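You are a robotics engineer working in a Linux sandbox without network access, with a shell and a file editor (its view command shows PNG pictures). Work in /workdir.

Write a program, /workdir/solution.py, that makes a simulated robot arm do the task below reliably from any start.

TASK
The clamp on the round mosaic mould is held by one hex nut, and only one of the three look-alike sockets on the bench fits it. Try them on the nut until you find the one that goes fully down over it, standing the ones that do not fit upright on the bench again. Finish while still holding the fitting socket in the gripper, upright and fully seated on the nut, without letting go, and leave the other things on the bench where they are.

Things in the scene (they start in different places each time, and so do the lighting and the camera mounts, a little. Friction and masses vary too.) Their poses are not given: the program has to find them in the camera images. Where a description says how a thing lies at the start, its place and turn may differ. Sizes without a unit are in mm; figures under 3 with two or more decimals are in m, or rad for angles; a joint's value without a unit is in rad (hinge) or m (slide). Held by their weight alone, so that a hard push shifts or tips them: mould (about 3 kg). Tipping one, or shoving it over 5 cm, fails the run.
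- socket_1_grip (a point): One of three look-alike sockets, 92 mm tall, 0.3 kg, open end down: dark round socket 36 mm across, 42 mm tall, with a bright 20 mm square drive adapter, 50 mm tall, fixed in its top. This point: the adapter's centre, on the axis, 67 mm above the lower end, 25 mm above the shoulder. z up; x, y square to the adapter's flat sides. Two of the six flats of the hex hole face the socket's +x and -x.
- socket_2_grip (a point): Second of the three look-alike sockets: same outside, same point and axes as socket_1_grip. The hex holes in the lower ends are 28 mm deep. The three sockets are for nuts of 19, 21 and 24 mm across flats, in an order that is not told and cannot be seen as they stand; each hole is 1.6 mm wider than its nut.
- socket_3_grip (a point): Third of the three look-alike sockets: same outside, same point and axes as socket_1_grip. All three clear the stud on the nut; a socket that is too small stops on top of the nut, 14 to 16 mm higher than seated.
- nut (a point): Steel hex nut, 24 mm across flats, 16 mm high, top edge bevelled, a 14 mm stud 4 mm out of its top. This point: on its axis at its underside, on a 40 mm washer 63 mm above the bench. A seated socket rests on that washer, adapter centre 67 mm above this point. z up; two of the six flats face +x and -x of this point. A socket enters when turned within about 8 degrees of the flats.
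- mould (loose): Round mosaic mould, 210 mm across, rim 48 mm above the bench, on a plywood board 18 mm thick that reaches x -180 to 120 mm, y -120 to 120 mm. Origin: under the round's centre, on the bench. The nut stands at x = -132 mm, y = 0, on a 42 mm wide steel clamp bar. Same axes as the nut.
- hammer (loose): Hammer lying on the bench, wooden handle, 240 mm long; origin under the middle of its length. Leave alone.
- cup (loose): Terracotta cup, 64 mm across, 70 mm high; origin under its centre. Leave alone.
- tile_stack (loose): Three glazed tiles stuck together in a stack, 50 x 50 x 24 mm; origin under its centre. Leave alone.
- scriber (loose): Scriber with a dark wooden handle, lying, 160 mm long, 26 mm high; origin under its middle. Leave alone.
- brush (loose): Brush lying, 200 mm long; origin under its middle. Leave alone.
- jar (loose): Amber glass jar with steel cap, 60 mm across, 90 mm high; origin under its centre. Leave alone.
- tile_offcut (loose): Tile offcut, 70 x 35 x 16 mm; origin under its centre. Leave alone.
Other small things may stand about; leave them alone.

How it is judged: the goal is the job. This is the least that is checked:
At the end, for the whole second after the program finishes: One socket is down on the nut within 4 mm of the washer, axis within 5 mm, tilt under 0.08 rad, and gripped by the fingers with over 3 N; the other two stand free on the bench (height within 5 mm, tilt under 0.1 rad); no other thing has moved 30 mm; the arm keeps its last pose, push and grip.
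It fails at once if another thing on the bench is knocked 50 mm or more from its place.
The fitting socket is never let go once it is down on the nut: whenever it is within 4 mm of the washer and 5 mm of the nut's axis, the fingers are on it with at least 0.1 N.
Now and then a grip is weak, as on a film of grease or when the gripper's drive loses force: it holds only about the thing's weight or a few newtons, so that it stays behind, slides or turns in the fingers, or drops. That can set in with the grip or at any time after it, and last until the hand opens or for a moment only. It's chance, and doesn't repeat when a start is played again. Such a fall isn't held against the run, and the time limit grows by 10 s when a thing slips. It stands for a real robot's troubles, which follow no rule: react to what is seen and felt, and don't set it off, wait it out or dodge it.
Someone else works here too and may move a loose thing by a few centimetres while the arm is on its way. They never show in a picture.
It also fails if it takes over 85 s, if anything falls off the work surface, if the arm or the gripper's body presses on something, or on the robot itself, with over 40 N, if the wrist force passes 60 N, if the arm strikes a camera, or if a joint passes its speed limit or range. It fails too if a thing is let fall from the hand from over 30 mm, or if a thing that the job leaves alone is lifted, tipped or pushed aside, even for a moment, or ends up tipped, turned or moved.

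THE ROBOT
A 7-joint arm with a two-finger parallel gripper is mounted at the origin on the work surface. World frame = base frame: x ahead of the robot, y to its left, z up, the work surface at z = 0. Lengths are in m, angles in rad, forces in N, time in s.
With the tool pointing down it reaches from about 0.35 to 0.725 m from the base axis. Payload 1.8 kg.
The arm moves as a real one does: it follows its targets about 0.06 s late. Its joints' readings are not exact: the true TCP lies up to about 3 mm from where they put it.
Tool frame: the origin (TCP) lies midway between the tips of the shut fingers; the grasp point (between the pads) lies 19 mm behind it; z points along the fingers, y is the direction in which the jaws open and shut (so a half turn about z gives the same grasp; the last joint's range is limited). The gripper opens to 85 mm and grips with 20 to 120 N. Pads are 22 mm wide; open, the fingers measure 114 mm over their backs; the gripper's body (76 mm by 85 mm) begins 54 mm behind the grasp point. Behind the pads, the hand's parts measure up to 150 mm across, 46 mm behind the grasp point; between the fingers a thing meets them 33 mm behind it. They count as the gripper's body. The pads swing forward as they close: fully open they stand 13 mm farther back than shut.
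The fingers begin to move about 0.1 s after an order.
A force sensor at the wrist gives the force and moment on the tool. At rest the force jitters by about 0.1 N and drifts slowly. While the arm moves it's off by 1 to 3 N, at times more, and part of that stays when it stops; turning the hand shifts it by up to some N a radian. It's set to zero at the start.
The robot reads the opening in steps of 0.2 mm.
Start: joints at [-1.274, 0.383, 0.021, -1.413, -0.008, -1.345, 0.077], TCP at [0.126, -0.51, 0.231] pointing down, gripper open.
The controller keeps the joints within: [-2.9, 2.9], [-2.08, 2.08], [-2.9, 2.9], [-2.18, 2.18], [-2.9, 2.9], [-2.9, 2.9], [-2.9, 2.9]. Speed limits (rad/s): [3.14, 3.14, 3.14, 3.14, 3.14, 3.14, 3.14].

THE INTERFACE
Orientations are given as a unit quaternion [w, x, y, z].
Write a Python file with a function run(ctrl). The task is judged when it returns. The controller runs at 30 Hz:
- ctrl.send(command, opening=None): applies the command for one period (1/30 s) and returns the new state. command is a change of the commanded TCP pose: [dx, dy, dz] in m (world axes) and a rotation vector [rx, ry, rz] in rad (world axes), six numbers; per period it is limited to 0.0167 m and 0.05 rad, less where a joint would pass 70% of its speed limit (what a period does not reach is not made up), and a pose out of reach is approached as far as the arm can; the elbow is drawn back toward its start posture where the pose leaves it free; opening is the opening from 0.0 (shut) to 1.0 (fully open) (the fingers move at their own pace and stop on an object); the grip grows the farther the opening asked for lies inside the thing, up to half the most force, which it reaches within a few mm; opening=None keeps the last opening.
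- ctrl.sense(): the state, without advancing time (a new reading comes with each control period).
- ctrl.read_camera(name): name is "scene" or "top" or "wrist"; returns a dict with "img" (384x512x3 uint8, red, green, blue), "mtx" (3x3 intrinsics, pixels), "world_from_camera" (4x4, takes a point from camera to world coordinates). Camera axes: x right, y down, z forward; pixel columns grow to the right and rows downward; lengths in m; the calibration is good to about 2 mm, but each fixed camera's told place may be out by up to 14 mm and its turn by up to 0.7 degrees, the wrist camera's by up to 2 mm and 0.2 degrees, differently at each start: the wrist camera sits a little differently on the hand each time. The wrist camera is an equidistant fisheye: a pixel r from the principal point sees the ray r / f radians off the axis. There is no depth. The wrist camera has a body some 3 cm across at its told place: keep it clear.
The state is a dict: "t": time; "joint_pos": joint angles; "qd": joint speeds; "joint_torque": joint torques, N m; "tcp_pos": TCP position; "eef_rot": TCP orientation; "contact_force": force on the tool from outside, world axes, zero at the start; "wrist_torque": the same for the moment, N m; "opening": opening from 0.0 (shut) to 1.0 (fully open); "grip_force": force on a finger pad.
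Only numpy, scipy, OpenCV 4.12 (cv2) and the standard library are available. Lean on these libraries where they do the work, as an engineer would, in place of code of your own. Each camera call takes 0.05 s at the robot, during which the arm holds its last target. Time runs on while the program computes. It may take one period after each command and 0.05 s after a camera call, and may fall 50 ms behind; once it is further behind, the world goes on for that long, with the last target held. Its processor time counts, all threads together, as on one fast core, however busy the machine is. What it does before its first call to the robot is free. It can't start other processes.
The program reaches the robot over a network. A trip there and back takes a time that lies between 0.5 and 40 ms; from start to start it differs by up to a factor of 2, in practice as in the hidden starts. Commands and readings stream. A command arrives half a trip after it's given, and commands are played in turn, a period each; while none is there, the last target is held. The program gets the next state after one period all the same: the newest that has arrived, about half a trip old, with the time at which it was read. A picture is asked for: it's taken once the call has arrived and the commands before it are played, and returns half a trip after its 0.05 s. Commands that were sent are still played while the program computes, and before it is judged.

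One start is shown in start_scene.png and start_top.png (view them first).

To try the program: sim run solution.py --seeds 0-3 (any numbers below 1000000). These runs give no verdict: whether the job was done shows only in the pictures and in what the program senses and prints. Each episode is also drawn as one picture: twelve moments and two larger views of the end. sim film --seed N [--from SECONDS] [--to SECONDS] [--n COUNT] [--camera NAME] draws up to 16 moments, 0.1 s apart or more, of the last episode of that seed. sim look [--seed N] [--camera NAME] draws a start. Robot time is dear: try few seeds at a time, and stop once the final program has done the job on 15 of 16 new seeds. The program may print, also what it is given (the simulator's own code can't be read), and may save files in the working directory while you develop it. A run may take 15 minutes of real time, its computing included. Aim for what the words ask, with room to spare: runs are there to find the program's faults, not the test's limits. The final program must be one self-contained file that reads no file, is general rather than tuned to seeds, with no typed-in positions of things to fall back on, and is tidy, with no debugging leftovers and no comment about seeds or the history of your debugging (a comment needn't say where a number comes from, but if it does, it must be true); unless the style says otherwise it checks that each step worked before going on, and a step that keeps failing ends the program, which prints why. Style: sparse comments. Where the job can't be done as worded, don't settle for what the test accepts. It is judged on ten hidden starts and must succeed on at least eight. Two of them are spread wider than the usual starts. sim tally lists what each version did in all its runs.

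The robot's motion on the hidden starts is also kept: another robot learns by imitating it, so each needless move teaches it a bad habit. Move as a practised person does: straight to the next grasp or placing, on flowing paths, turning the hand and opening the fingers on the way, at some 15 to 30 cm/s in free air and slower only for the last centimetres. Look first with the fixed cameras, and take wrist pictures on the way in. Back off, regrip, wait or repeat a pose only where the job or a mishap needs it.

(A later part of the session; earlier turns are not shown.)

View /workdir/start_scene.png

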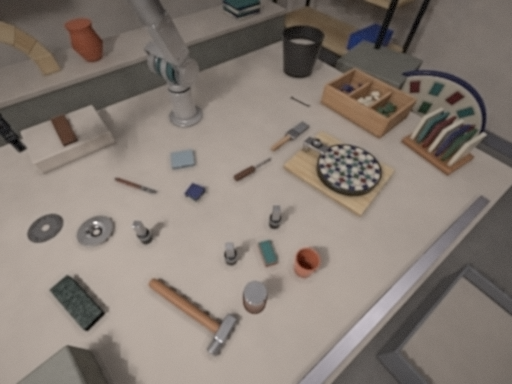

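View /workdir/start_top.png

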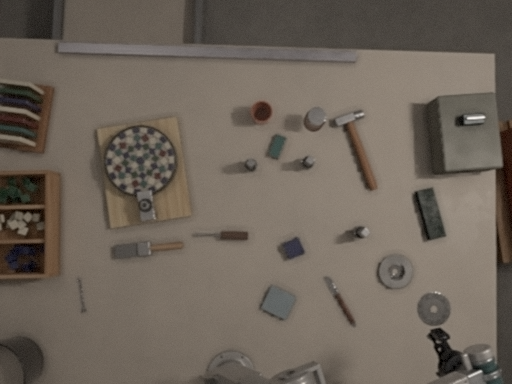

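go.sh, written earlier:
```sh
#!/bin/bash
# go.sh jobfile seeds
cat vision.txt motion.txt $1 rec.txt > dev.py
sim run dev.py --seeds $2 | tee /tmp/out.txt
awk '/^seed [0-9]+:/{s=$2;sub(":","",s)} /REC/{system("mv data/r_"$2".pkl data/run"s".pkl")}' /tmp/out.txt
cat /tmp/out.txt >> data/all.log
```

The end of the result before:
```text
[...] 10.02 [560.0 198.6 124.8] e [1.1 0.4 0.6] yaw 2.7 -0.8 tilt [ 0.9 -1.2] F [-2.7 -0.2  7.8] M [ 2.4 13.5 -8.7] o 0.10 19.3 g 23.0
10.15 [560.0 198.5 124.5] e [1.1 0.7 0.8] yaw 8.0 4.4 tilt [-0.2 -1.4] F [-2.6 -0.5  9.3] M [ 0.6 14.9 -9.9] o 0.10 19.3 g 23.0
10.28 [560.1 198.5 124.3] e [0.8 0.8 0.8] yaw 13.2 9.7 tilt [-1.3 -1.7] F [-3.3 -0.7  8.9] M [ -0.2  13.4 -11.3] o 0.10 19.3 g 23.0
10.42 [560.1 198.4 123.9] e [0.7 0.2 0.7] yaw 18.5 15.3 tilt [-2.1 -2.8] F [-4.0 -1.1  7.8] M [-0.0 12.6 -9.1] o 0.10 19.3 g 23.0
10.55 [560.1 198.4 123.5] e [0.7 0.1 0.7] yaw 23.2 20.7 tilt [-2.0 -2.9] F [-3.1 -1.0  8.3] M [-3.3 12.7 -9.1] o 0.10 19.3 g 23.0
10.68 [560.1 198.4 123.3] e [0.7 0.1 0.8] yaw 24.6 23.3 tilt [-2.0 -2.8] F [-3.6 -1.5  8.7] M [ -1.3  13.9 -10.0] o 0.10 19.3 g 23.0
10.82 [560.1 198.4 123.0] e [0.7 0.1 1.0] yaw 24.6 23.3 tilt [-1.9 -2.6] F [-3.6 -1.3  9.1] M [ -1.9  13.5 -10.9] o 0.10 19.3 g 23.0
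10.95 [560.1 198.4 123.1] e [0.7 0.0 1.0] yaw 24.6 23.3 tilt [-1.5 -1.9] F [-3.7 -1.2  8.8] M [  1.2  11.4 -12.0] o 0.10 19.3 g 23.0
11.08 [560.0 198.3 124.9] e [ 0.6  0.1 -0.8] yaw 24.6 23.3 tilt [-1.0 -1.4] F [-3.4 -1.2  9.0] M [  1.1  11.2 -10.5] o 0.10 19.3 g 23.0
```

```bash
cd /workdir && echo '{}' > inject.json && cat vision.txt
```

```bash
cd /workdir && cat motion.txt
```

```bash
cd /workdir && cat job.txt; cat go.sh; cat rec.txt; cat show.py
```

```text
"""Try three look-alike sockets on the mould's nut and stay seated with the one that fits.

Poses are [x, y, z, yaw]. The hand always points down.
"""
import copy

import cv2
import numpy as np
from scipy.optimize import linear_sum_assignment
from scipy.signal.windows import tukey
from scipy.spatial.distance import cdist
from scipy.spatial.transform import Rotation

cv2.setNumThreads(1)

DT = 1 / 30
START_POSE = (0.126, -0.51, 0.231, -1.329)
STROKE, FIRM_GRIP = 0.085, 42.0
MIN_REACH, MAX_REACH = 0.37, 0.78

SOCKET_R, SHOULDER_Z, SOCKET_H, ADAPTER = 0.018, 0.042, 0.092, 0.020
WASHER_Z, NUT_H, STUD_H, NUT_ARM = 0.063, 0.016, 0.004, 0.132
NUT_TOP = WASHER_Z + NUT_H
MOULD_R, RIM_Z, BOARD_Z = 0.105, 0.048, 0.018
JAR_R, JAR_H, CUP_R, CUP_H = 0.030, 0.090, 0.032, 0.070

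# Grid on which the fixed cameras' pictures are searched: rows along x, columns along y.
CELL = 0.003
CORNER = np.array([0.15, -0.60])
SHAPE = (256, 416)

# Outline of the half-open gripper in the wrist picture, in pixels.
HAND_IN_PICTURE = np.int32([(0, 280), (95, 266), (130, 232), (168, 232), (168, 282), (140, 326), (185, 328),
                            (216, 298), (243, 284), (243, 232), (272, 232), (289, 250), (292, 276), (340, 281),
                            (465, 384), (0, 384)])


def rz(a):
    c, s = np.cos(a), np.sin(a)
    return np.array([[c, -s, 0], [s, c, 0], [0, 0, 1]])


def wrap(a, period=2 * np.pi):
    return (a + period / 2) % period - period / 2


def ring(r, z, n=24, phase=0.0):
    a = phase + np.arange(n) * 2 * np.pi / n
    return np.c_[r * np.cos(a), r * np.sin(a), np.full(n, z)]


# ---------------------------------------------------------------- cameras

class View:
    """One picture with its camera model."""

    def __init__(self, rgb, mtx, frame_from_camera, fisheye=False):
        self.rgb, self.fisheye = rgb, fisheye
        self.K = np.asarray(mtx, np.float32)
        self.grey = cv2.cvtColor(rgb, cv2.COLOR_RGB2GRAY).astype(np.float32)
        self.R, self.eye = frame_from_camera[:3, :3], frame_from_camera[:3, 3]
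        self.edges = edge_tensor(rgb)

    def placed(self, frame_from_camera):
        view = copy.copy(self)
        view.R, view.eye = frame_from_camera[:3, :3], frame_from_camera[:3, 3]
        return view

    def without_hand(self):
        """The wrist view with no edges where the half-open gripper is in the picture."""
        view = copy.copy(self)
        view.edges = self.edges.copy()
        cv2.fillPoly(view.edges, [HAND_IN_PICTURE], (0, 0))
        return view

    def pixels(self, x, y, z):
        if self.fisheye:
            r = np.sqrt(x * x + y * y) + 1e-9
            k = np.arctan2(r, z) / r
        else:
            k = 1 / np.maximum(z, 1e-3)
        return x * k * self.K[0, 0] + self.K[0, 2], y * k * self.K[1, 1] + self.K[1, 2]

    def project(self, pts):
        return np.stack(self.pixels(*np.moveaxis((pts - self.eye) @ self.R, -1, 0)), -1)

    def sample(self, pts, img=None):
        uv = self.project(pts).astype(np.float32)
        return cv2.remap(self.grey if img is None else img, uv.reshape(-1, *uv.shape[-2:]), None,
                         cv2.INTER_LINEAR, borderMode=cv2.BORDER_REPLICATE)

    def plan(self, z, img=None, margin=0):
        """A fixed camera's picture laid onto the search grid at height z."""
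        h, w = SHAPE[0] + 2 * margin, SHAPE[1] + 2 * margin
        px = np.float32([[0, 0], [w, 0], [w, h], [0, h]]) / 2
        pts = np.c_[CORNER + (px[:, ::-1] - margin) * CELL, np.full(4, z)]
        H = cv2.getPerspectiveTransform(px, self.project(pts).astype(np.float32))
        return cv2.warpPerspective(self.grey if img is None else img, H, (w, h),
                                   flags=cv2.INTER_LINEAR | cv2.WARP_INVERSE_MAP,
                                   borderMode=cv2.BORDER_REPLICATE)


def edge_tensor(rgb):
    img = cv2.GaussianBlur(np.sqrt(rgb.astype(np.float32) + 4), (0, 0), 0.7)
    gx, gy = cv2.Sobel(img, -1, 1, 0, scale=1 / 8), cv2.Sobel(img, -1, 0, 1, scale=1 / 8)
    mean = np.full((1, 3), 1 / 3, np.float32)
    return cv2.merge([cv2.transform(g, mean) for g in (gx * gx - gy * gy, 2 * gx * gy)])


# ---------------------------------------------------------------- survey with the fixed cameras

def band_mean(img, r0, r1):
    n = int(np.ceil(r1 / CELL))
    r = np.hypot(*np.mgrid[-n:n + 1, -n:n + 1]) * CELL
    kernel = ((r >= r0) & (r <= r1)).astype(np.float32)
    return cv2.filter2D(img, -1, kernel / kernel.sum())


def peaks(score, count, apart):
    score, found = score.copy(), []
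    for _ in range(count):
        _, best, _, cell = cv2.minMaxLoc(score)
        found.append((CORNER + CELL * np.array(cell[::-1]), best))
        cv2.circle(score, cell, int(apart / CELL), -9, -1)
    return found


def socket_template(view, xy, half, up=4):
    """How a socket standing at xy looks in the plan at shoulder height, and the box around it."""
    shades = np.ones(((2 * half + 1) * up,) * 2, np.float32)
    eye = view.eye - np.r_[xy, 0]
    stem = ADAPTER / np.sqrt(np.pi)
    corners = []
    for r, z0, z1, shade in ((SOCKET_R, 0, SHOULDER_Z, 0.3), (stem, SHOULDER_Z, SOCKET_H, 0.5),
                             (stem, SOCKET_H, SOCKET_H, 1.0)):
        pts = np.r_[ring(r, z0), ring(r, z1)]
        flat = eye[:2] + (pts[:, :2] - eye[:2]) * (eye[2] - SHOULDER_Z) / (eye[2] - pts[:, 2:])
        cells = flat[:, ::-1] / CELL + half
        cv2.fillConvexPoly(shades, cv2.convexHull(np.int32((cells + 0.5) * up)), shade)
        corners.append(cells)
    shades = cv2.resize(shades, None, fx=1 / up, fy=1 / up, interpolation=cv2.INTER_AREA)
    x0, y0 = np.maximum(np.vstack(corners).min(0).round().astype(int) - 5, 0)
    x1, y1 = np.vstack(corners).max(0).round().astype(int) + 6
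    return cv2.GaussianBlur(shades, (0, 0), 0.8)[y0:y1, x0:x1], x0, y0


def socket_likeness(view, half, tile=32):
    plan = view.plan(SHOULDER_Z, margin=half)
    score = np.zeros(SHAPE, np.float32)
    for i in range(0, SHAPE[0], tile):
        for j in range(0, SHAPE[1], tile):
            xy = CORNER + CELL * (np.array([i, j]) + tile / 2)
            if not 0.25 < np.hypot(*xy) < 0.83:
                continue
            t, x, y = socket_template(view, xy, half)
            part = plan[i + y:i + y + t.shape[0] + tile - 1, j + x:j + x + t.shape[1] + tile - 1]
            contrast = cv2.matchTemplate(part, t, cv2.TM_CCOEFF) / (t.var() * t.size * part.mean() + 1e-6)
            score[i:i + tile, j:j + tile] = (cv2.matchTemplate(part, t, cv2.TM_CCOEFF_NORMED)
                                             * np.clip(contrast / 0.6, 0, 1))
    return score


def tint(rgb):
    """Distance of each pixel's hue from the commonest one, the bench's."""
    hue = np.log(cv2.GaussianBlur(rgb.astype(np.float32), (0, 0), 1.5) + 8)
    hue -= hue.mean(2, keepdims=True)
    return np.linalg.norm(hue - np.median(hue[::4, ::4], (0, 1)), axis=2)


def survey_sockets(top, scene, nut):
    """Likely socket poses, best first."""
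    slack = cv2.getStructuringElement(cv2.MORPH_ELLIPSE, (27, 27))
    coloured = band_mean(tint(top.plan(SHOULDER_Z, top.rgb)), 0, SOCKET_R)
    score = (socket_likeness(top, 16) + 0.6 * cv2.dilate(socket_likeness(scene, 36), slack)
             - 3 * np.clip(coloured - 0.06, 0, 1))
    centre = (nut[:2] + rz(nut[3])[:2, 0] * 0.1 - CORNER) / CELL
    cv2.circle(score, (int(centre[1]), int(centre[0])), int(0.14 / CELL), -9, -1)
    ranked = []
    for xy, likeness in peaks(score, 7, 0.05):
        pose, sharp = fit(top, socket_outline, np.r_[xy, 0, 0], [(grid(0.004, 0.001), range(-45, 45, 6), 6)])
        ranked.append((likeness + 1.5 * sharp - (np.linalg.norm(xy) > MAX_REACH), pose))
    ranked.sort(key=lambda r: -r[0])
    return [pose for _, pose in ranked]


def survey_nut(top):
    """Find the mosaic in its dark rim, then the dark washer on the circle around it."""
    plan = np.log(top.plan(RIM_Z) + 8)
    busy = band_mean(np.minimum(np.abs(plan - cv2.GaussianBlur(plan, (0, 0), 3)), 0.25), 0, 0.095)
    rim = band_mean(plan, 0.109, 0.115) + band_mean(plan, 0.085, 0.096) - 2 * band_mean(plan, 0.099, 0.105)
    found = []
    for centre, likeness in peaks(rim + 5 * busy, 4, 0.03):
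        around = np.vstack([ring(NUT_ARM + dr, 0, 360) for dr in (-0.003, 0, 0.003)]) + np.r_[centre, 0]
        stud, washer, bar = (np.log(top.sample(around[:, None] + ring(r, z, 16)) + 8)
                             for r, z in ((0.007, 0.08), (0.016, WASHER_Z), (0.025, 0.06)))
        score = likeness + stud.mean(1) + bar.mean(1) - 2 * washer.mean(1) - washer.std(1)
        score -= np.linalg.norm(around, axis=1) > MAX_REACH
        x, y, _ = around[np.argmax(score)]
        found.append((np.array([x, y, 0, np.arctan2(centre[1] - y, centre[0] - x)]), score.max()))
    return max(found, key=lambda f: f[1])


# ---------------------------------------------------------------- outline fits in wrist pictures
# An outline is an array of rows [point, tangent] in the thing's own frame.

def line(p, q, n):
    p, q = np.array(p, float), np.array(q, float)
    return np.c_[p + (np.arange(n)[:, None] + 0.5) / n * (q - p), np.tile((q - p) / np.linalg.norm(q - p), (n, 1))]


def circle(r, z, n):
    return np.c_[ring(r, z, n), ring(1, 0, n, np.pi / 2)]


def polygon(flats, sides, z, n):
    corners = ring(flats / 2 / np.cos(np.pi / sides), z, sides, np.pi / sides)
    return np.vstack([line(corners[k - 1], corners[k], n) for k in range(sides)])


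def clear_of(outline, eye, r, z0, z1):
    """The part of an outline that a cylinder on the thing's axis does not hide."""
    pts = outline[:, None, :3]
    share = (np.linspace(z0, z1, 10) - pts[..., 2]) / (eye[2] - pts[..., 2])
    ray = pts[..., :2] + share[..., None] * (eye[:2] - pts[..., :2])
    return outline[~((share > 0) & (np.linalg.norm(ray, axis=2) < r)).any(1)]


def socket_outline(eye, n):
    shoulder = clear_of(circle(SOCKET_R, SHOULDER_Z, 5 * n), eye, 0.012, SHOULDER_Z, SOCKET_H)
    return np.vstack([shoulder, polygon(ADAPTER - 0.0006, 4, SOCKET_H, n)])


def nut_outline(eye, n):
    washer = clear_of(circle(0.020, WASHER_Z, 6 * n), eye, 0.014, WASHER_Z, NUT_TOP)
    corners = [(-0.042, -0.021, 0.06), (0.042, -0.021, 0.06), (0.042, 0.021, 0.06), (-0.042, 0.021, 0.06)]
    bar = clear_of(np.vstack([line(corners[k - 1], corners[k], n * (1 + k % 2)) for k in range(4)]),
                   eye, 0.021, 0.06, WASHER_Z)
    return np.vstack([washer, circle(0.007, NUT_TOP + STUD_H, 3 * n), bar])


def held_outline(tilt=0.0):
    """Lower rim, bright band and top face of a socket between the pads, tilted about the adapter's centre."""
    rims = np.vstack([circle(SOCKET_R, z, n) for z, n in ((0, 48), (0.029, 24), (0.037, 24))])
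    parts = np.vstack([rims[rims[:, :2] @ (0.94, -0.34) > 0.004],
                       line((0.0100, -0.008, SOCKET_H), (0.0100, 0.008, SOCKET_H), 12),
                       line((-0.0088, -0.003, SOCKET_H), (-0.0088, 0.008, SOCKET_H), 8)])
    R, centre = Rotation.from_euler("y", tilt).as_matrix(), (0, 0, 0.067)
    return np.c_[(parts[:, :3] - centre) @ R.T + centre, parts[:, 3:] @ R.T]


def pad_outline():
    """Silhouette of the fully open pads in the hand's frame."""
    w, z, parts = 0.0097, 0.015, []
    for y in (-STROKE / 2, STROKE / 2):
        parts += [line((-w, y, z), (w, y, z), 12), line((-w, y, z), (-w, y, z + 0.02), 8),
                  line((w, y, z), (w, 1.15 * y, z), 6)]
    return np.vstack(parts)


def grid(reach, step, heights=(0.0,)):
    g = np.arange(-round(reach / step), round(reach / step) + 1) * step
    return np.stack(np.meshgrid(g, g, heights), -1).reshape(-1, 3)


def match(view, outline, pose, shifts, turns=(0.0,)):
    """The shift and turn of pose that lays the outline best on the picture's edges, and how well (0..1)."""
    moved = (shifts @ view.R).T.astype(np.float32)[:, :, None]
    scores = []
    for turn in turns:
        R = rz(pose[3] + turn)
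        pts = outline[:, :3] @ R.T + pose[:3]
        du, dv = (view.project(pts + 1e-4 * outline[:, 3:] @ R.T) - view.project(pts)).T
        double = (2 * np.arctan2(dv, du)).astype(np.float32)
        u, v = view.pixels(*(moved + ((pts - view.eye) @ view.R).T.astype(np.float32)[:, None]))
        e = cv2.remap(view.edges, u, v, cv2.INTER_LINEAR)
        across = np.sqrt(np.maximum(-e[..., 0] * np.cos(double) - e[..., 1] * np.sin(double), 0))
        scores.append((across / (across + 0.3)).mean(1))
    i, j = np.unravel_index(np.argmax(scores), (len(turns), len(shifts)))
    return pose + np.r_[shifts[j], turns[i]], float(scores[i][j])


def fit(view, outline_from, pose, stages):
    for shifts, degrees, n in stages:
        outline = outline_from((view.eye - pose[:3]) @ rz(pose[3]), n)
        pose, score = match(view, outline, pose, shifts, np.radians(degrees))
    return pose, score


def fit_socket(view, pose, reach, taken=()):
    shifts = grid(reach, 0.002)
    for other in taken:
        shifts = shifts[np.linalg.norm(pose[:2] + shifts[:, :2] - other[:2], axis=1) > 0.025]
    pose, score = fit(view, socket_outline, pose, ((shifts, range(-36, 37, 18), 3),
                                                   (grid(0.003, 0.001), range(-45, 45, 6), 6),
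                                                   (grid(0.001, 0.00025), (-3, 0, 3), 10)))
    return square_up(view, pose), score


def square_up(view, pose):
    """Refines a socket's yaw from the prevailing edge direction on and around the adapter's top."""
    face = grid(0.0116, 0.0004, (SOCKET_H,))
    side = round(np.sqrt(len(face)))
    for _ in range(3):
        plan = view.sample((face @ rz(pose[3]).T + pose[:3]).reshape(side, side, 3))
        plan = cv2.GaussianBlur(plan, (0, 0), 1.2)
        slope = (cv2.Scharr(plan, -1, 1, 0) + 1j * cv2.Scharr(plan, -1, 0, 1))[2:-2, 2:-2]
        angle = wrap(np.angle(slope), np.pi / 2)
        weight = np.abs(slope) * np.exp(-0.5 * (angle / 0.15) ** 2) + 1e-9
        pose = pose + (0, 0, 0, np.average(angle, weights=weight))
    return pose


def fit_nut(view, pose, reach):
    return fit(view, nut_outline, pose, ((grid(reach, 0.002), (-8, 0, 8), 3),
                                         (grid(0.003, 0.001), range(-15, 16, 2), 6),
                                         (grid(0.001, 0.0002), np.arange(-1.5, 2, 0.5), 10)))


def fit_pots(top, pose):
    """The jar (bright cap) and the cup (red), where they stand near pose, as (pose, radius, height)."""
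    shifts = grid(0.105, 0.003)
    shifts = shifts[np.linalg.norm(shifts, axis=1) > 0.045]
    red, green, _ = top.sample(pose[:3] + shifts + (0, 0, CUP_H), top.rgb)[0].T + 1.0
    shade = top.sample(pose[:3] + shifts + (0, 0, JAR_H))[0]
    pots = []
    for r, h, likely in ((JAR_R, JAR_H, shade > 0.75 * np.median(shade)), (CUP_R, CUP_H, red > 1.3 * green)):
        if likely.any():
            centre, score = match(top, circle(r, h, 32), pose, shifts[likely])
            if score > 0.45:
                pots.append((centre, r, h))
    return pots


def fit_mount(view):
    """Where the pads seem to be in a view in the hand's frame, less where they are."""
    pose, _ = match(view, pad_outline(), np.zeros(4), grid(0.006, 0.0005, np.arange(-4, 5, 2) * 0.001))
    pose, score = match(view, pad_outline(), pose, grid(0.001, 0.0002, np.arange(-3, 4) * 0.0005))
    return pose[:3], score


def fit_held(view, held):
    """The held socket's pose in the hand's frame, its tilt, and the fit's score."""
    steady, score = match(view, held_outline(), held, grid(0.0016, 0.0002))
    steady[1] = 0.0    # the pads centre it
    slides = np.stack(np.meshgrid(np.arange(-4, 5) * 0.001, 0, np.arange(-32, 7) * 0.001), -1).reshape(-1, 3)
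    (slid, slid_score), tilt = max(((match(view, held_outline(t), held, slides), t)
                                    for t in np.arange(-4, 5) * 0.04), key=lambda r: r[0][1])
    return (slid, tilt, slid_score) if slid_score > score + 0.1 else (steady, 0.0, score)
```

```text

# ---------------------------------------------------------------- arm

class Arm:
    """Plays overlapping smooth strokes, so that a path flows and its end can be moved on the way."""

    def __init__(self, ctrl):
        self.ctrl, self.state, self.opening = ctrl, ctrl.sense(), 1.0
        self.pose = np.array(START_POSE)
        self.steps, self.hurry = np.zeros((0, 4)), False
        self.forces = [0.0]
        shot = ctrl.read_camera("wrist")
        self.mount = np.linalg.inv(self.frame()) @ shot["world_from_camera"]
        error, score = fit_mount(View(shot["img"], shot["mtx"], self.mount, True))
        self.mount_fix = np.eye(4)
        if score > 0.6:
            self.mount_fix[:3, 3] = -error @ self.mount[:3, :3]

    def frame(self):
        """World from hand: origin at the TCP, x toward the camera, z up."""
        T = np.eye(4)
        T[:3, :3] = Rotation.from_quat(np.roll(self.state["eef_rot"], -1)).as_matrix() * [1, -1, -1]
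        T[:3, 3] = self.state["tcp_pos"]
        return T

    @property
    def sensed(self):
        T = self.frame()
        return np.r_[T[:3, 3], np.arctan2(T[1, 0], T[0, 0])]

    @property
    def goal(self):
        return self.pose + self.steps.sum(0)

    @property
    def left(self):
        return len(self.steps) * DT

    @property
    def gap(self):
        return self.state["opening"] * STROKE

    @property
    def firm(self):
        return self.state["grip_force"] > FIRM_GRIP

    def upward(self, periods=2, ago=0):
        """Mean upward force on the hand over some periods."""
        return np.mean(self.forces[max(len(self.forces) - ago - periods, 0):][:periods])

    def look(self):
        """A wrist picture, placed in the world and in the hand's frame.

        The target stands still for about two periods; a double step before and after keeps the arm flowing.
        """
        self.hurry = True
        self.tick()
        shot = self.ctrl.read_camera("wrist")
        self.hurry = True
        view = View(shot["img"], shot["mtx"], shot["world_from_camera"] @ self.mount_fix, True)
        return view, view.placed(self.mount @ self.mount_fix)

    def fixed_view(self, name):
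        shot = self.ctrl.read_camera(name)
        return View(shot["img"], shot["mtx"], shot["world_from_camera"])

    def stroke(self, xy=None, z=None, yaw=None, speed=0.28, ramp=0.55, delay=0.0, least=0.0):
        """Adds a stroke that brings the goal to the given values; returns the time at which it ends."""
        delta = np.zeros(4)
        for part, value in ((slice(0, 2), xy), (2, z), (3, yaw)):
            if value is not None:
                delta[part] = value - self.goal[part]
        flat_out = max(np.linalg.norm(delta[:3]) / speed, abs(delta[3]) / 1.3)
        ramp = min(ramp, max(np.sqrt(flat_out * ramp), 0.2))
        n, start = round(max(flat_out + ramp, 2 * ramp, least) / DT), max(round(delay / DT), 0)
        share = tukey(n + 2, min(2 * ramp / (n * DT), 1.0))[1:-1]
        self.steps = np.pad(self.steps, ((0, max(start + n - len(self.steps), 0)), (0, 0)))
        self.steps[start:start + n] += np.outer(share / share.sum(), delta)
        return (start + n) * DT

    def keep_in_reach(self):
        """Bows the planned path outward if it cuts too close to the base."""
        path = self.pose[:2] + np.cumsum(self.steps[:, :2], 0)
        r = np.linalg.norm(path, axis=1)
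        i = np.argmin(r)
        if r[i] < min(MIN_REACH, r[0], r[-1]):
            bow = np.sin(np.interp(np.arange(len(r) + 1), (0, i + 0.5, len(r)), (0, np.pi / 2, np.pi))) ** 2
            self.steps[:, :2] += np.outer(np.diff(bow), path[i] / r[i] * (min(MIN_REACH, r[0], r[-1]) - r[i]))

    def brake(self, periods=6):
        self.hurry = False
        self.steps = self.steps[:1].sum(0) * np.linspace(1, 0, periods + 2)[1:-1, None]

    def recoil(self):
        """Drops the plan and takes the target back to just above where the hand has come to."""
        self.steps = np.array([[0, 0, self.sensed[2] + 0.002 - self.pose[2], 0]])

    def tick(self, extra=(0, 0, 0, 0)):
        n, self.hurry = 1 + self.hurry, False
        step = self.steps[:n].sum(0) + extra
        made = step / max(1.0, np.linalg.norm(step[:3]) / 0.015, abs(step[3]) / 0.048)
        self.steps = self.steps[n:]
        if np.any(made != step):
            self.steps = np.pad(self.steps, ((0, int(not len(self.steps))), (0, 0)))
            self.steps[0] += step - made
        self.state = self.ctrl.send(np.r_[made[:3], 0, 0, made[3]], self.opening)
        self.pose = self.pose + made
        self.forces.append(self.state["contact_force"][2])
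```

```text


# ---------------------------------------------------------------- the job

OPEN, SHUT = 0.5, 0.1
GRIP_Z, CHECK_Z, HOVER_Z, CARRY_Z, SEARCH_Z = 0.047, 0.126, 0.14, 0.162, 0.24
PRESS, HARD_PRESS, BUMP = 7.0, 13.0, 7.0
BEVEL, SEATED = 0.0035, 0.0125    # depths below the nut's top
SEEN = 0.45
FINGERS = (0.014, 0.049)    # half sizes of the open fingers' footprint, up to a socket's height


class Failure(Exception):
    pass


class Slip(Exception):
    pass


class WeakGrip(Slip):
    pass


class Thing:
    def __init__(self, pose, radius=0.0, height=0.0):
        self.pose, self.radius, self.height = pose, radius, height
        self.home = None
        self.seen = self.tried = False


def heading(pose):
    return np.arctan2(pose[1], pose[0])


def apart(a, b):
    return np.linalg.norm(a[:2] - b[:2])


class Job:
    def __init__(self, ctrl):
        self.arm = Arm(ctrl)
        self.held = None    # pose of the gripped socket in the hand's frame
        self.weak = False
        self.at_nut = False
        self.survey()

    def say(self, text):
        print(f"{self.arm.state['t']:5.1f} s  {text}")

    # ------------------------------------------------------------ finding things

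    def survey(self):
        for _ in range(3):
            top, scene = self.arm.fixed_view("top"), self.arm.fixed_view("scene")
            nut, score = survey_nut(top)
            if score > 1.4:
                break
        else:
            raise Failure("the mould is not to be seen")
        self.nut = Thing(nut)
        found = [Thing(pose, 0.014) for pose in survey_sockets(top, scene, nut)]
        self.sockets, self.spares = sorted(found[:3], key=lambda s: apart(s.pose, nut)), found[3:]
        self.pots = [Thing(*pot) for s in self.sockets for pot in fit_pots(top, s.pose)]

    def carry_over(self, shift):
        """Passes the top camera's error, as the wrist camera shows it, on to the things not yet seen."""
        for thing in self.sockets + self.spares + self.pots + [self.nut]:
            if not thing.seen:
                thing.pose[:2] += shift

    def spot(self, socket, reach):
        """Looks for a socket and its near neighbours; True if the socket itself is seen."""
        view = self.arm.look()[0].without_hand()
        near = [s for s in self.sockets if s is not socket and apart(s.pose, socket.pose) < 0.12] + [socket]
        found = []
        for s in near:
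            pose, score = fit_socket(view, s.pose, reach if s is socket else 0.034, found)
            if score > SEEN:
                found.append(pose)
        if not found:
            return False
        first = not any(s.seen for s in self.sockets)
        cost = cdist(np.array(found)[:, :2], [s.pose[:2] for s in near], "sqeuclidean")
        pairs = [(near[j], found[i]) for i, j in zip(*linear_sum_assignment(cost))]
        shift = np.mean([pose[:2] - s.pose[:2] for s, pose in pairs], 0)
        for s, pose in pairs:
            s.pose, s.seen = pose, True
        if first:
            self.carry_over(shift)
        for pot in self.pots:
            if apart(pot.pose, socket.pose) < 0.12:
                pose, score = match(view, circle(pot.radius, pot.height, 32), pot.pose, grid(0.036, 0.0012))
                if score > 0.5:
                    pot.pose, pot.seen = pose, True
        return any(s is socket for s, _ in pairs)

    def support(self, xy):
        """Height of what a socket would stand on at xy."""
        x, y = (xy[:2] - self.nut.pose[:2]) @ rz(self.nut.pose[3])[:2, :2]
        if np.hypot(x, y) < 0.008:
            return NUT_TOP
        if np.hypot(x - NUT_ARM, y) < MOULD_R:
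            return RIM_Z
        return BOARD_Z if -0.18 < x - NUT_ARM < 0.12 and abs(y) < 0.12 else 0.0

    def find_dropped(self, socket):
        arm = self.arm
        arm.opening, self.weak, where = OPEN, False, arm.sensed
        self.play(arm.stroke(z=max(arm.goal[2], 0.19)) + 0.2)
        view = arm.look()[0].without_hand()
        taken = [s.pose for s in self.sockets if s is not socket]
        heights = {self.support(xy) for xy in where[:2] + grid(0.08, 0.004)[:, :2]}
        fits = [fit_socket(view, np.r_[where[:2], z, 0], 0.08, taken) for z in heights]
        fits = [(score, pose) for pose, score in fits if score > SEEN and pose[2] == self.support(pose)]
        if not fits:
            raise Failure("a socket dropped and does not stand any more")
        socket.pose = max(fits, key=lambda f: f[0])[1]

    # ------------------------------------------------------------ moving, with an eye on grip and force

    def step(self, extra=(0, 0, 0, 0)):
        self.arm.tick(extra)
        if self.held is None:
            return
        if self.arm.gap < 0.014:
            self.held = None
            raise Slip("the socket has left the fingers")
        # On the nut a weak grip presses on: lifting could leave the fitting socket behind.
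        if not (self.arm.firm or self.weak or self.at_nut):
            raise WeakGrip("the grip has gone weak")

    def play(self, seconds):
        for _ in range(round(seconds / DT)):
            self.step()

    def descend(self, seconds):
        """Plays on; False if the hand ran into something."""
        for _ in range(round(seconds / DT)):
            self.step()
            if self.arm.upward(1) - self.arm.upward(8, ago=4) > BUMP:
                self.arm.recoil()
                self.play(0.2)
                return False
        return True

    def travel(self, xy, z, yaw, clear_z):
        """Plans a rise that bends into the way across as the TCP passes clear_z."""
        arm, delay = self.arm, 0.0
        if arm.goal[2] < clear_z:
            arm.stroke(z=z, speed=0.1 if self.weak else 0.28, ramp=0.45)
            delay = np.argmax(arm.pose[2] + np.cumsum(arm.steps[:, 2]) >= clear_z) * DT - 0.2
        arm.stroke(xy, z, yaw, ramp=0.85, delay=delay)
        arm.keep_in_reach()
        return arm.left

    def viewpoint(self, target, yaw, short, back):
        """Just short of target, where the wrist camera sees it past the fingers."""
        way = target[:2] - self.arm.goal[:2]
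        return target[:2] - way * min(short / (np.linalg.norm(way) + 1e-9), 1) - back * rz(yaw)[:2, 0]

    def over(self, target, yaw):
        """Where the TCP must be for the held socket to be over target."""
        return target[:2] - (rz(yaw) @ self.held[:3])[:2]

    def grip_yaw(self, socket, near):
        """The least turn from near that squares the pads with the adapter and keeps off tall neighbours."""
        def cost(yaw):
            gap = min(np.linalg.norm(np.maximum(np.abs((t.pose - socket.pose)[:3] @ rz(yaw))[:2] - FINGERS, 0))
                      - t.radius for t in self.sockets + self.pots if t is not socket)
            return abs(yaw - near) + 200 * max(0.02 - gap, 0) + 10 * max(abs(yaw - heading(socket.pose)) - 1.9, 0)
        return min(near + wrap(socket.pose[3] - near, np.pi / 2) + np.arange(-2, 3) * np.pi / 2, key=cost)

    # ------------------------------------------------------------ picking up and standing down

    def approach(self, socket):
        arm = self.arm
        for _ in range(3):
            base = max(socket.pose[2], self.support(arm.goal))
            yaw = heading(socket.pose) + 0.3 * (arm.goal[3] - heading(arm.goal))
            yaw = self.grip_yaw(socket, arm.goal[3] if apart(socket.pose, arm.goal) < 0.03 else yaw)
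            short = 0.012 if any(s.seen for s in self.sockets) else 0.025
            xy = self.viewpoint(socket.pose, yaw, short, 0.015)
            self.play(self.travel(xy, base + HOVER_Z, yaw, base + 0.105) - 0.3)
            if self.spot(socket, 0.06):
                return
            self.say("the socket is not where it was expected; looking from higher up")
            self.play(arm.stroke(z=socket.pose[2] + SEARCH_Z))
            if self.spot(socket, 0.1):
                arm.stroke(z=socket.pose[2] + HOVER_Z)
                return
            if not socket.seen and self.spares:
                socket.pose = self.spares.pop(0).pose
        raise Failure("a socket cannot be found")

    def reach_down(self, socket):
        """Brings the open fingers around the adapter; False if it had moved or something is in the way."""
        arm, base = self.arm, socket.pose[2]
        aligned = arm.stroke(socket.pose[:2], yaw=self.grip_yaw(socket, arm.goal[3]), least=0.7)
        arm.stroke(z=base + GRIP_Z, speed=0.15, ramp=0.5, delay=max(aligned, arm.left) - 0.5)
        while arm.pose[2] > base + CHECK_Z:
            self.step()
        pose, score = fit_socket(arm.look()[0].without_hand(), socket.pose, 0.008)
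        if score < SEEN or apart(pose, socket.pose) > 0.006:
            arm.brake(4)
            return False
        socket.pose = pose
        arm.stroke(pose[:2], yaw=arm.goal[3] + wrap(pose[3] - arm.goal[3], np.pi / 2), least=0.5)
        return self.descend(arm.left - 0.1)

    def close(self, spare):
        """True once the grip is firm with a gap no more than spare wider than the adapter."""
        arm = self.arm
        arm.opening, firm = SHUT, 0
        for _ in range(16):
            self.step()
            firm = firm + 1 if arm.firm and -0.002 < arm.gap - ADAPTER < spare else 0
            if firm == 3:
                return True
        return False

    def release(self, gap=OPEN * STROKE, enough=0.03):
        self.held, self.weak, self.arm.opening = None, False, gap / STROKE
        for _ in range(20):
            self.step()
            if self.arm.gap > enough:
                return
        raise Failure("the fingers do not open")

    def grip(self):
        # Pads that bite on the adapter's corners read too wide, and would snap straight with a jerk later.
        for spare in (-0.0002, 0.0006):
            if self.close(spare):
                return True
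            self.release()
        return False

    def pick(self, socket):
        arm = self.arm
        arm.opening = OPEN
        for _ in range(4):
            self.approach(socket)
            if self.reach_down(socket) and self.grip():
                self.held = np.r_[(socket.pose - arm.sensed)[:3] @ rz(arm.sensed[3]) * (1, 0, 1), 0]
                if socket.pose[2] == 0:
                    socket.home = np.r_[socket.pose[:3], arm.goal[3]]
                return
            self.say("the pick did not work; looking again")
        raise Failure("a socket cannot be gripped")

    def lower_onto(self, z, slow_from, delay=0.0):
        """Lowers the held socket until it is felt to rest at about height z."""
        arm = self.arm
        arm.stroke(z=min(z + slow_from - self.held[2], arm.goal[2]), speed=0.12 if self.weak else 0.2,
                   ramp=0.6, delay=delay)
        if self.descend(arm.left - 0.15):
            rest = arm.upward(5)
            while self.press(rest) < 2.0 and self.height() > z - 0.007:
                pass
        arm.steps = arm.steps[:0]
        if self.weak:
            return
        if self.height() <= z - 0.007:
            raise Failure("the socket finds nothing to stand on")
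        if self.height() > z + 0.006:
            self.held = fit_held(arm.look()[1], self.held)[0]
            if self.height() > z + 0.012:
                raise Failure("something lies where the socket should stand")

    def put_back(self, socket):
        arm = self.arm
        socket.pose, yaw = socket.home.copy(), socket.home[3]
        xy = self.over(socket.home, yaw)
        lower = 0.02 if self.weak else 0.0    # how much lower than known the socket may hang
        if apart(xy, arm.goal) < 0.01:
            arm.stroke(xy, yaw=yaw)
            delay = 0.0
        else:
            delay = self.travel(xy, CARRY_Z + lower, yaw, 0.14 + lower) - 0.45
        self.lower_onto(0.0, 0.004 + lower, delay)
        self.release()

    # ------------------------------------------------------------ at the nut

    def height(self):
        """Of the held socket's lower end."""
        return self.arm.sensed[2] + self.held[2]

    def depth(self):
        return NUT_TOP - self.height()

    def check_held(self, view):
        held, tilt, score = fit_held(view, self.held)
        moved = abs(held[2] - self.held[2]) > 0.004 or abs(tilt) > 0.06
        if moved or score < 0.35:
            self.held[2] = held[2]
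            raise Slip("the socket has moved in the fingers")
        return held

    def carry_to_nut(self):
        arm, nut = self.arm, self.nut
        yaw = heading(nut.pose) + 0.15
        yaw += wrap(nut.pose[3] - yaw, np.pi / 6)
        self.play(self.travel(self.viewpoint(nut.pose, yaw, 0.03, 0.015), CARRY_Z, yaw, 0.14) - 0.3)
        for back in (0.0, 0.045, 0.07):
            if back:
                self.say("the nut is not in clear view; looking from farther back")
                self.play(arm.stroke(nut.pose[:2] - back * rz(yaw)[:2, 0], z=CARRY_Z + back / 2))
            world, hand = arm.look()
            pose, score = fit_nut(world, nut.pose, 0.06 + back / 2)
            if score > 0.52:
                break
        else:
            raise Failure("the nut cannot be found")
        shift, first = pose[:2] - nut.pose[:2], not nut.seen
        nut.pose, nut.seen = pose, True
        if first:
            self.carry_over(shift)
        self.held = self.check_held(hand)
        yaw += wrap(pose[3] - yaw, np.pi / 6)
        aligned = arm.stroke(self.over(pose, yaw), yaw=yaw, least=0.95)
        arm.stroke(z=NUT_TOP + STUD_H + 0.004 - self.held[2], speed=0.06, delay=aligned - 0.75)
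        self.at_nut = True
        if not self.descend(arm.left - 0.2) and arm.firm:
            raise Slip("the socket met the nut too early")

    def pressure(self):
        """A weak grip needs more, to slide the fingers down to the socket's shoulder."""
        return PRESS if self.arm.firm else HARD_PRESS

    def press(self, rest, speed=0.02, give=0.0):
        """One period of feeling downward, yielding sideways by a share of the hand's deflection."""
        arm = self.arm
        push = arm.upward() - rest
        v = speed if push < 2.0 else np.clip(0.0012 * (self.pressure() - push), -0.02, 0.02)
        self.step(np.r_[give * (arm.sensed - arm.pose)[:2], -v * DT, 0])
        return push

    def press_on_nut(self, rest):
        inside = self.depth() > 0.005
        return self.press(rest, 0.025 if inside else 0.02, 0.1 * inside)

    def press_home(self, rest):
        """Presses until the socket rests firmly, giving the hand a moment to come to its place."""
        arm, firm = self.arm, 0
        for _ in range(180):
            firm = firm + 1 if self.press_on_nut(rest) > self.pressure() - 3.0 else 0
            if firm >= (4 if apart(arm.sensed, arm.goal) < 0.0008 else 14):
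                return
            if self.depth() > NUT_H + 0.011:
                break
        raise Slip("the socket does not come to rest on the nut")

    def twist(self, rest, angle):
        arm = self.arm
        yaw = arm.goal[3] + angle
        arm.stroke(self.over(self.nut.pose, yaw), yaw=yaw, ramp=0.25, least=1.0)
        for _ in range(len(arm.steps) + 3):
            self.press_on_nut(rest)
        self.press_home(rest)

    def rub(self, rest):
        """A small circle under pressure, in case the hole is a little off the nut."""
        arm = self.arm
        centre = arm.goal[:2]
        for k, offset in enumerate([*ring(0.0035, 0, 8)[:, :2], 0]):
            arm.stroke(centre + offset, delay=0.17 * k)
        while len(arm.steps) and self.depth() < 0.005:
            self.press_on_nut(rest)
        arm.steps = arm.steps[:0]
        self.press_home(rest)

    def try_on_nut(self, thorough):
        """Presses the socket on in both ways its hexagon can lie to the square; True if it is seated."""
        arm = self.arm
        rest = arm.upward(8)
        steady = 0
        for _ in range(50):
            steady = steady + 1 if apart(arm.sensed, arm.goal) < 0.0015 else 0
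            waiting = steady < 5 and self.depth() > -0.004
            if self.press(rest, 0.0 if waiting else 0.02) > 2.0 or self.depth() > -0.0015:
                break
        self.press_home(rest)
        off_centre = apart(arm.sensed, arm.goal) > 0.0015
        turn = np.pi / 6 + 0.01
        if self.depth() < SEATED:
            self.twist(rest, -turn)
        if self.depth() < SEATED and thorough:
            self.rub(rest)
        if self.depth() < SEATED and (thorough or off_centre or self.depth() > BEVEL):
            self.twist(rest, turn)
        if self.depth() < SEATED and thorough:
            self.rub(rest)
        if self.depth() >= SEATED:
            return True
        if arm.firm:
            self.check_held(arm.look()[1])
            if not -0.0025 < self.depth() < BEVEL:
                raise Slip("the socket stops at an odd height")
        self.at_nut = False
        return False

    # ------------------------------------------------------------ the whole

    def sits_well(self):
        """True if the grip is firm and the socket has slid only a little; takes note of the slide."""
        if not self.arm.firm:
            return False
        view = self.arm.look()[1]
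        slides = np.stack(np.meshgrid((-0.001, 0), 0, np.arange(-60, 12) * 0.0005), -1).reshape(-1, 3)
        held, score = match(view, held_outline(), self.held, slides)
        if score < 0.5 or abs(held[2] + GRIP_Z) > 0.008 or fit_held(view, held)[1]:
            return False
        self.held = held
        return True

    def regrip_on_nut(self):
        """A socket does not stand on the nut by itself, so the fingers open just enough to stay around it."""
        arm = self.arm
        arm.stroke(self.over(self.nut.pose, arm.goal[3]))
        self.lower_onto(NUT_TOP, 0.02)
        arm.stroke(z=NUT_TOP + GRIP_Z - 0.001)
        for gap in (0.024, 0.028, 0.034):
            self.release(gap + 0.002, gap)
            if self.close(0.002):
                self.play(arm.left)
                self.held = np.array([0, 0, NUT_TOP - 0.001 - arm.sensed[2], 0])
                return
        raise Failure("the grip stays weak")

    def recover(self, socket, slip):
        """Leaves the socket either well held or standing free at a known place."""
        arm, self.at_nut, self.weak = self.arm, False, True
        arm.brake()
        try:
            if self.held is not None:
                if isinstance(slip, WeakGrip):
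                    self.play(arm.left)
                    if self.sits_well():
                        self.weak = False
                        return self.say("the grip is firm again and the socket still sits well")
                if not arm.firm and socket.tried and apart(arm.goal, self.nut.pose) < 0.01:
                    return self.regrip_on_nut()
                return self.put_back(socket)
        except Slip as worse:
            self.say(worse)
            arm.brake()
        self.find_dropped(socket)

    def trial(self, socket, thorough):
        """True if the socket is now seated, False once it is back on the bench."""
        socket.tried = False
        for _ in range(5):
            try:
                if self.held is None:
                    self.pick(socket)
                if not socket.tried:
                    self.carry_to_nut()
                    if self.try_on_nut(thorough):
                        return True
                    socket.tried = True
                    self.say("this socket does not go down over the nut")
                self.put_back(socket)
            except Slip as slip:
                self.say(slip)
                self.recover(socket, slip)
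            if socket.tried and self.held is None and socket.pose[2] == 0:
                return False
        raise Failure("a socket keeps slipping")

    def work(self):
        for n, socket in enumerate(self.sockets * 2):
            if self.arm.state["t"] > 76:
                raise Failure("no time is left for another socket")
            if self.trial(socket, thorough=n >= 2):
                return self.say(f"seated {1000 * self.depth():.1f} mm down over the nut, "
                                f"gripped with {self.arm.state['grip_force']:.0f} N")
        raise Failure("no socket goes down over the nut")


def run(ctrl):
    try:
        Job(ctrl).work()
    except Failure as reason:
        print("Stopped:", reason)
#!/bin/bash
# go.sh jobfile seeds
cat vision.txt motion.txt $1 rec.txt > dev.py
sim run dev.py --seeds $2 | tee /tmp/out.txt
awk '/^seed [0-9]+:/{s=$2;sub(":","",s)} /REC/{system("mv data/r_"$2".pkl data/run"s".pkl")}' /tmp/out.txt
cat /tmp/out.txt >> data/all.log

_run=run
def run(ctrl):
    import pickle,time,traceback,json
    cfg=json.load(open('inject.json'))
    class C:
        acc=np.zeros(6);t0=None;grips=0;was=False;n=0;done=False;mode=None
        def sense(s): return ctrl.sense()
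        def send(s,c,o=None):
            closed=o<.2
            if closed and not s.was: s.grips+=1;s.n=0
            s.was=closed;s.n+=1
            if cfg and not s.done and s.t0 is None and closed and s.grips==cfg['grip'] and s.n>=cfg['at']*30: s.t0=0
            if s.t0 is not None and not s.done:
                s.t0+=1
                if not closed or s.t0>cfg['weak']*30+cfg['open']*30: s.done=True
                elif s.t0>cfg['weak']*30: o=.27
            r=ctrl.send(c,o)
            if s.t0 is not None and not s.done and cfg['weak']: r=dict(r);r['grip_force']=min(r['grip_force'],23.)
            s.acc=s.acc+c;s.log.append((s.acc,o,r));return r
        def read_camera(s,n):
            r=ctrl.read_camera(n);s.shots.append((n,r,ctrl.sense()));return r
    c=C();c.log=[];c.shots=[]
    try: _run(c)
    except Exception: print(traceback.format_exc())
    if cfg:
        for n in ('top','scene'): c.read_camera(n)
    k=time.time_ns()%10**7
    pickle.dump((c.log,c.shots),open(f'data/r_{k}.pkl','wb'));print('REC',k)
import pickle,sys,numpy as np,cv2
from scipy.spatial.transform import Rotation as R
np.set_printoptions(precision=1,suppress=True,linewidth=170,floatmode='fixed')
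log,sh=pickle.load(open(f'data/run{sys.argv[1]}.pkl','rb'))
if len(sys.argv)>2:
    a,b=float(sys.argv[2]),float(sys.argv[3]);k=int(sys.argv[4]) if len(sys.argv)>4 else 1
    for c,o,s in log[::k]:
        if a<=s['t']<=b:
            p=c[:3]+[.126,-.51,.231];m=R.from_quat(s['eef_rot'],scalar_first=True).as_matrix()
            print('%.2f'%s['t'],p*1e3,'e',(s['tcp_pos']-p)*1e3,'yaw %.1f %.1f'%(np.degrees(c[5]-1.3188),np.degrees(np.arctan2(m[1,0],m[0,0]))),'tilt',m[:2,2]*1e3,'F',s['contact_force'],'M',s['wrist_torque']*100,'o %.2f %.1f g %.1f'%(o,s['opening']*85,s['grip_force']))
else:
    im=[]
    for n,r,s in sh:
        i=r['img'][...,::-1].copy();cv2.putText(i,'%.1f'%s['t'],(5,20),0,.6,(0,255,255),2)
        if n=='wrist' or s['t']>1: im.append(i)
    im=im[1:];im+=[im[0]*0]*(-len(im)%4)
    cv2.imwrite('/tmp/a.png',np.vstack([np.hstack(im[i:i+4]) for i in range(0,len(im),4)]))
```

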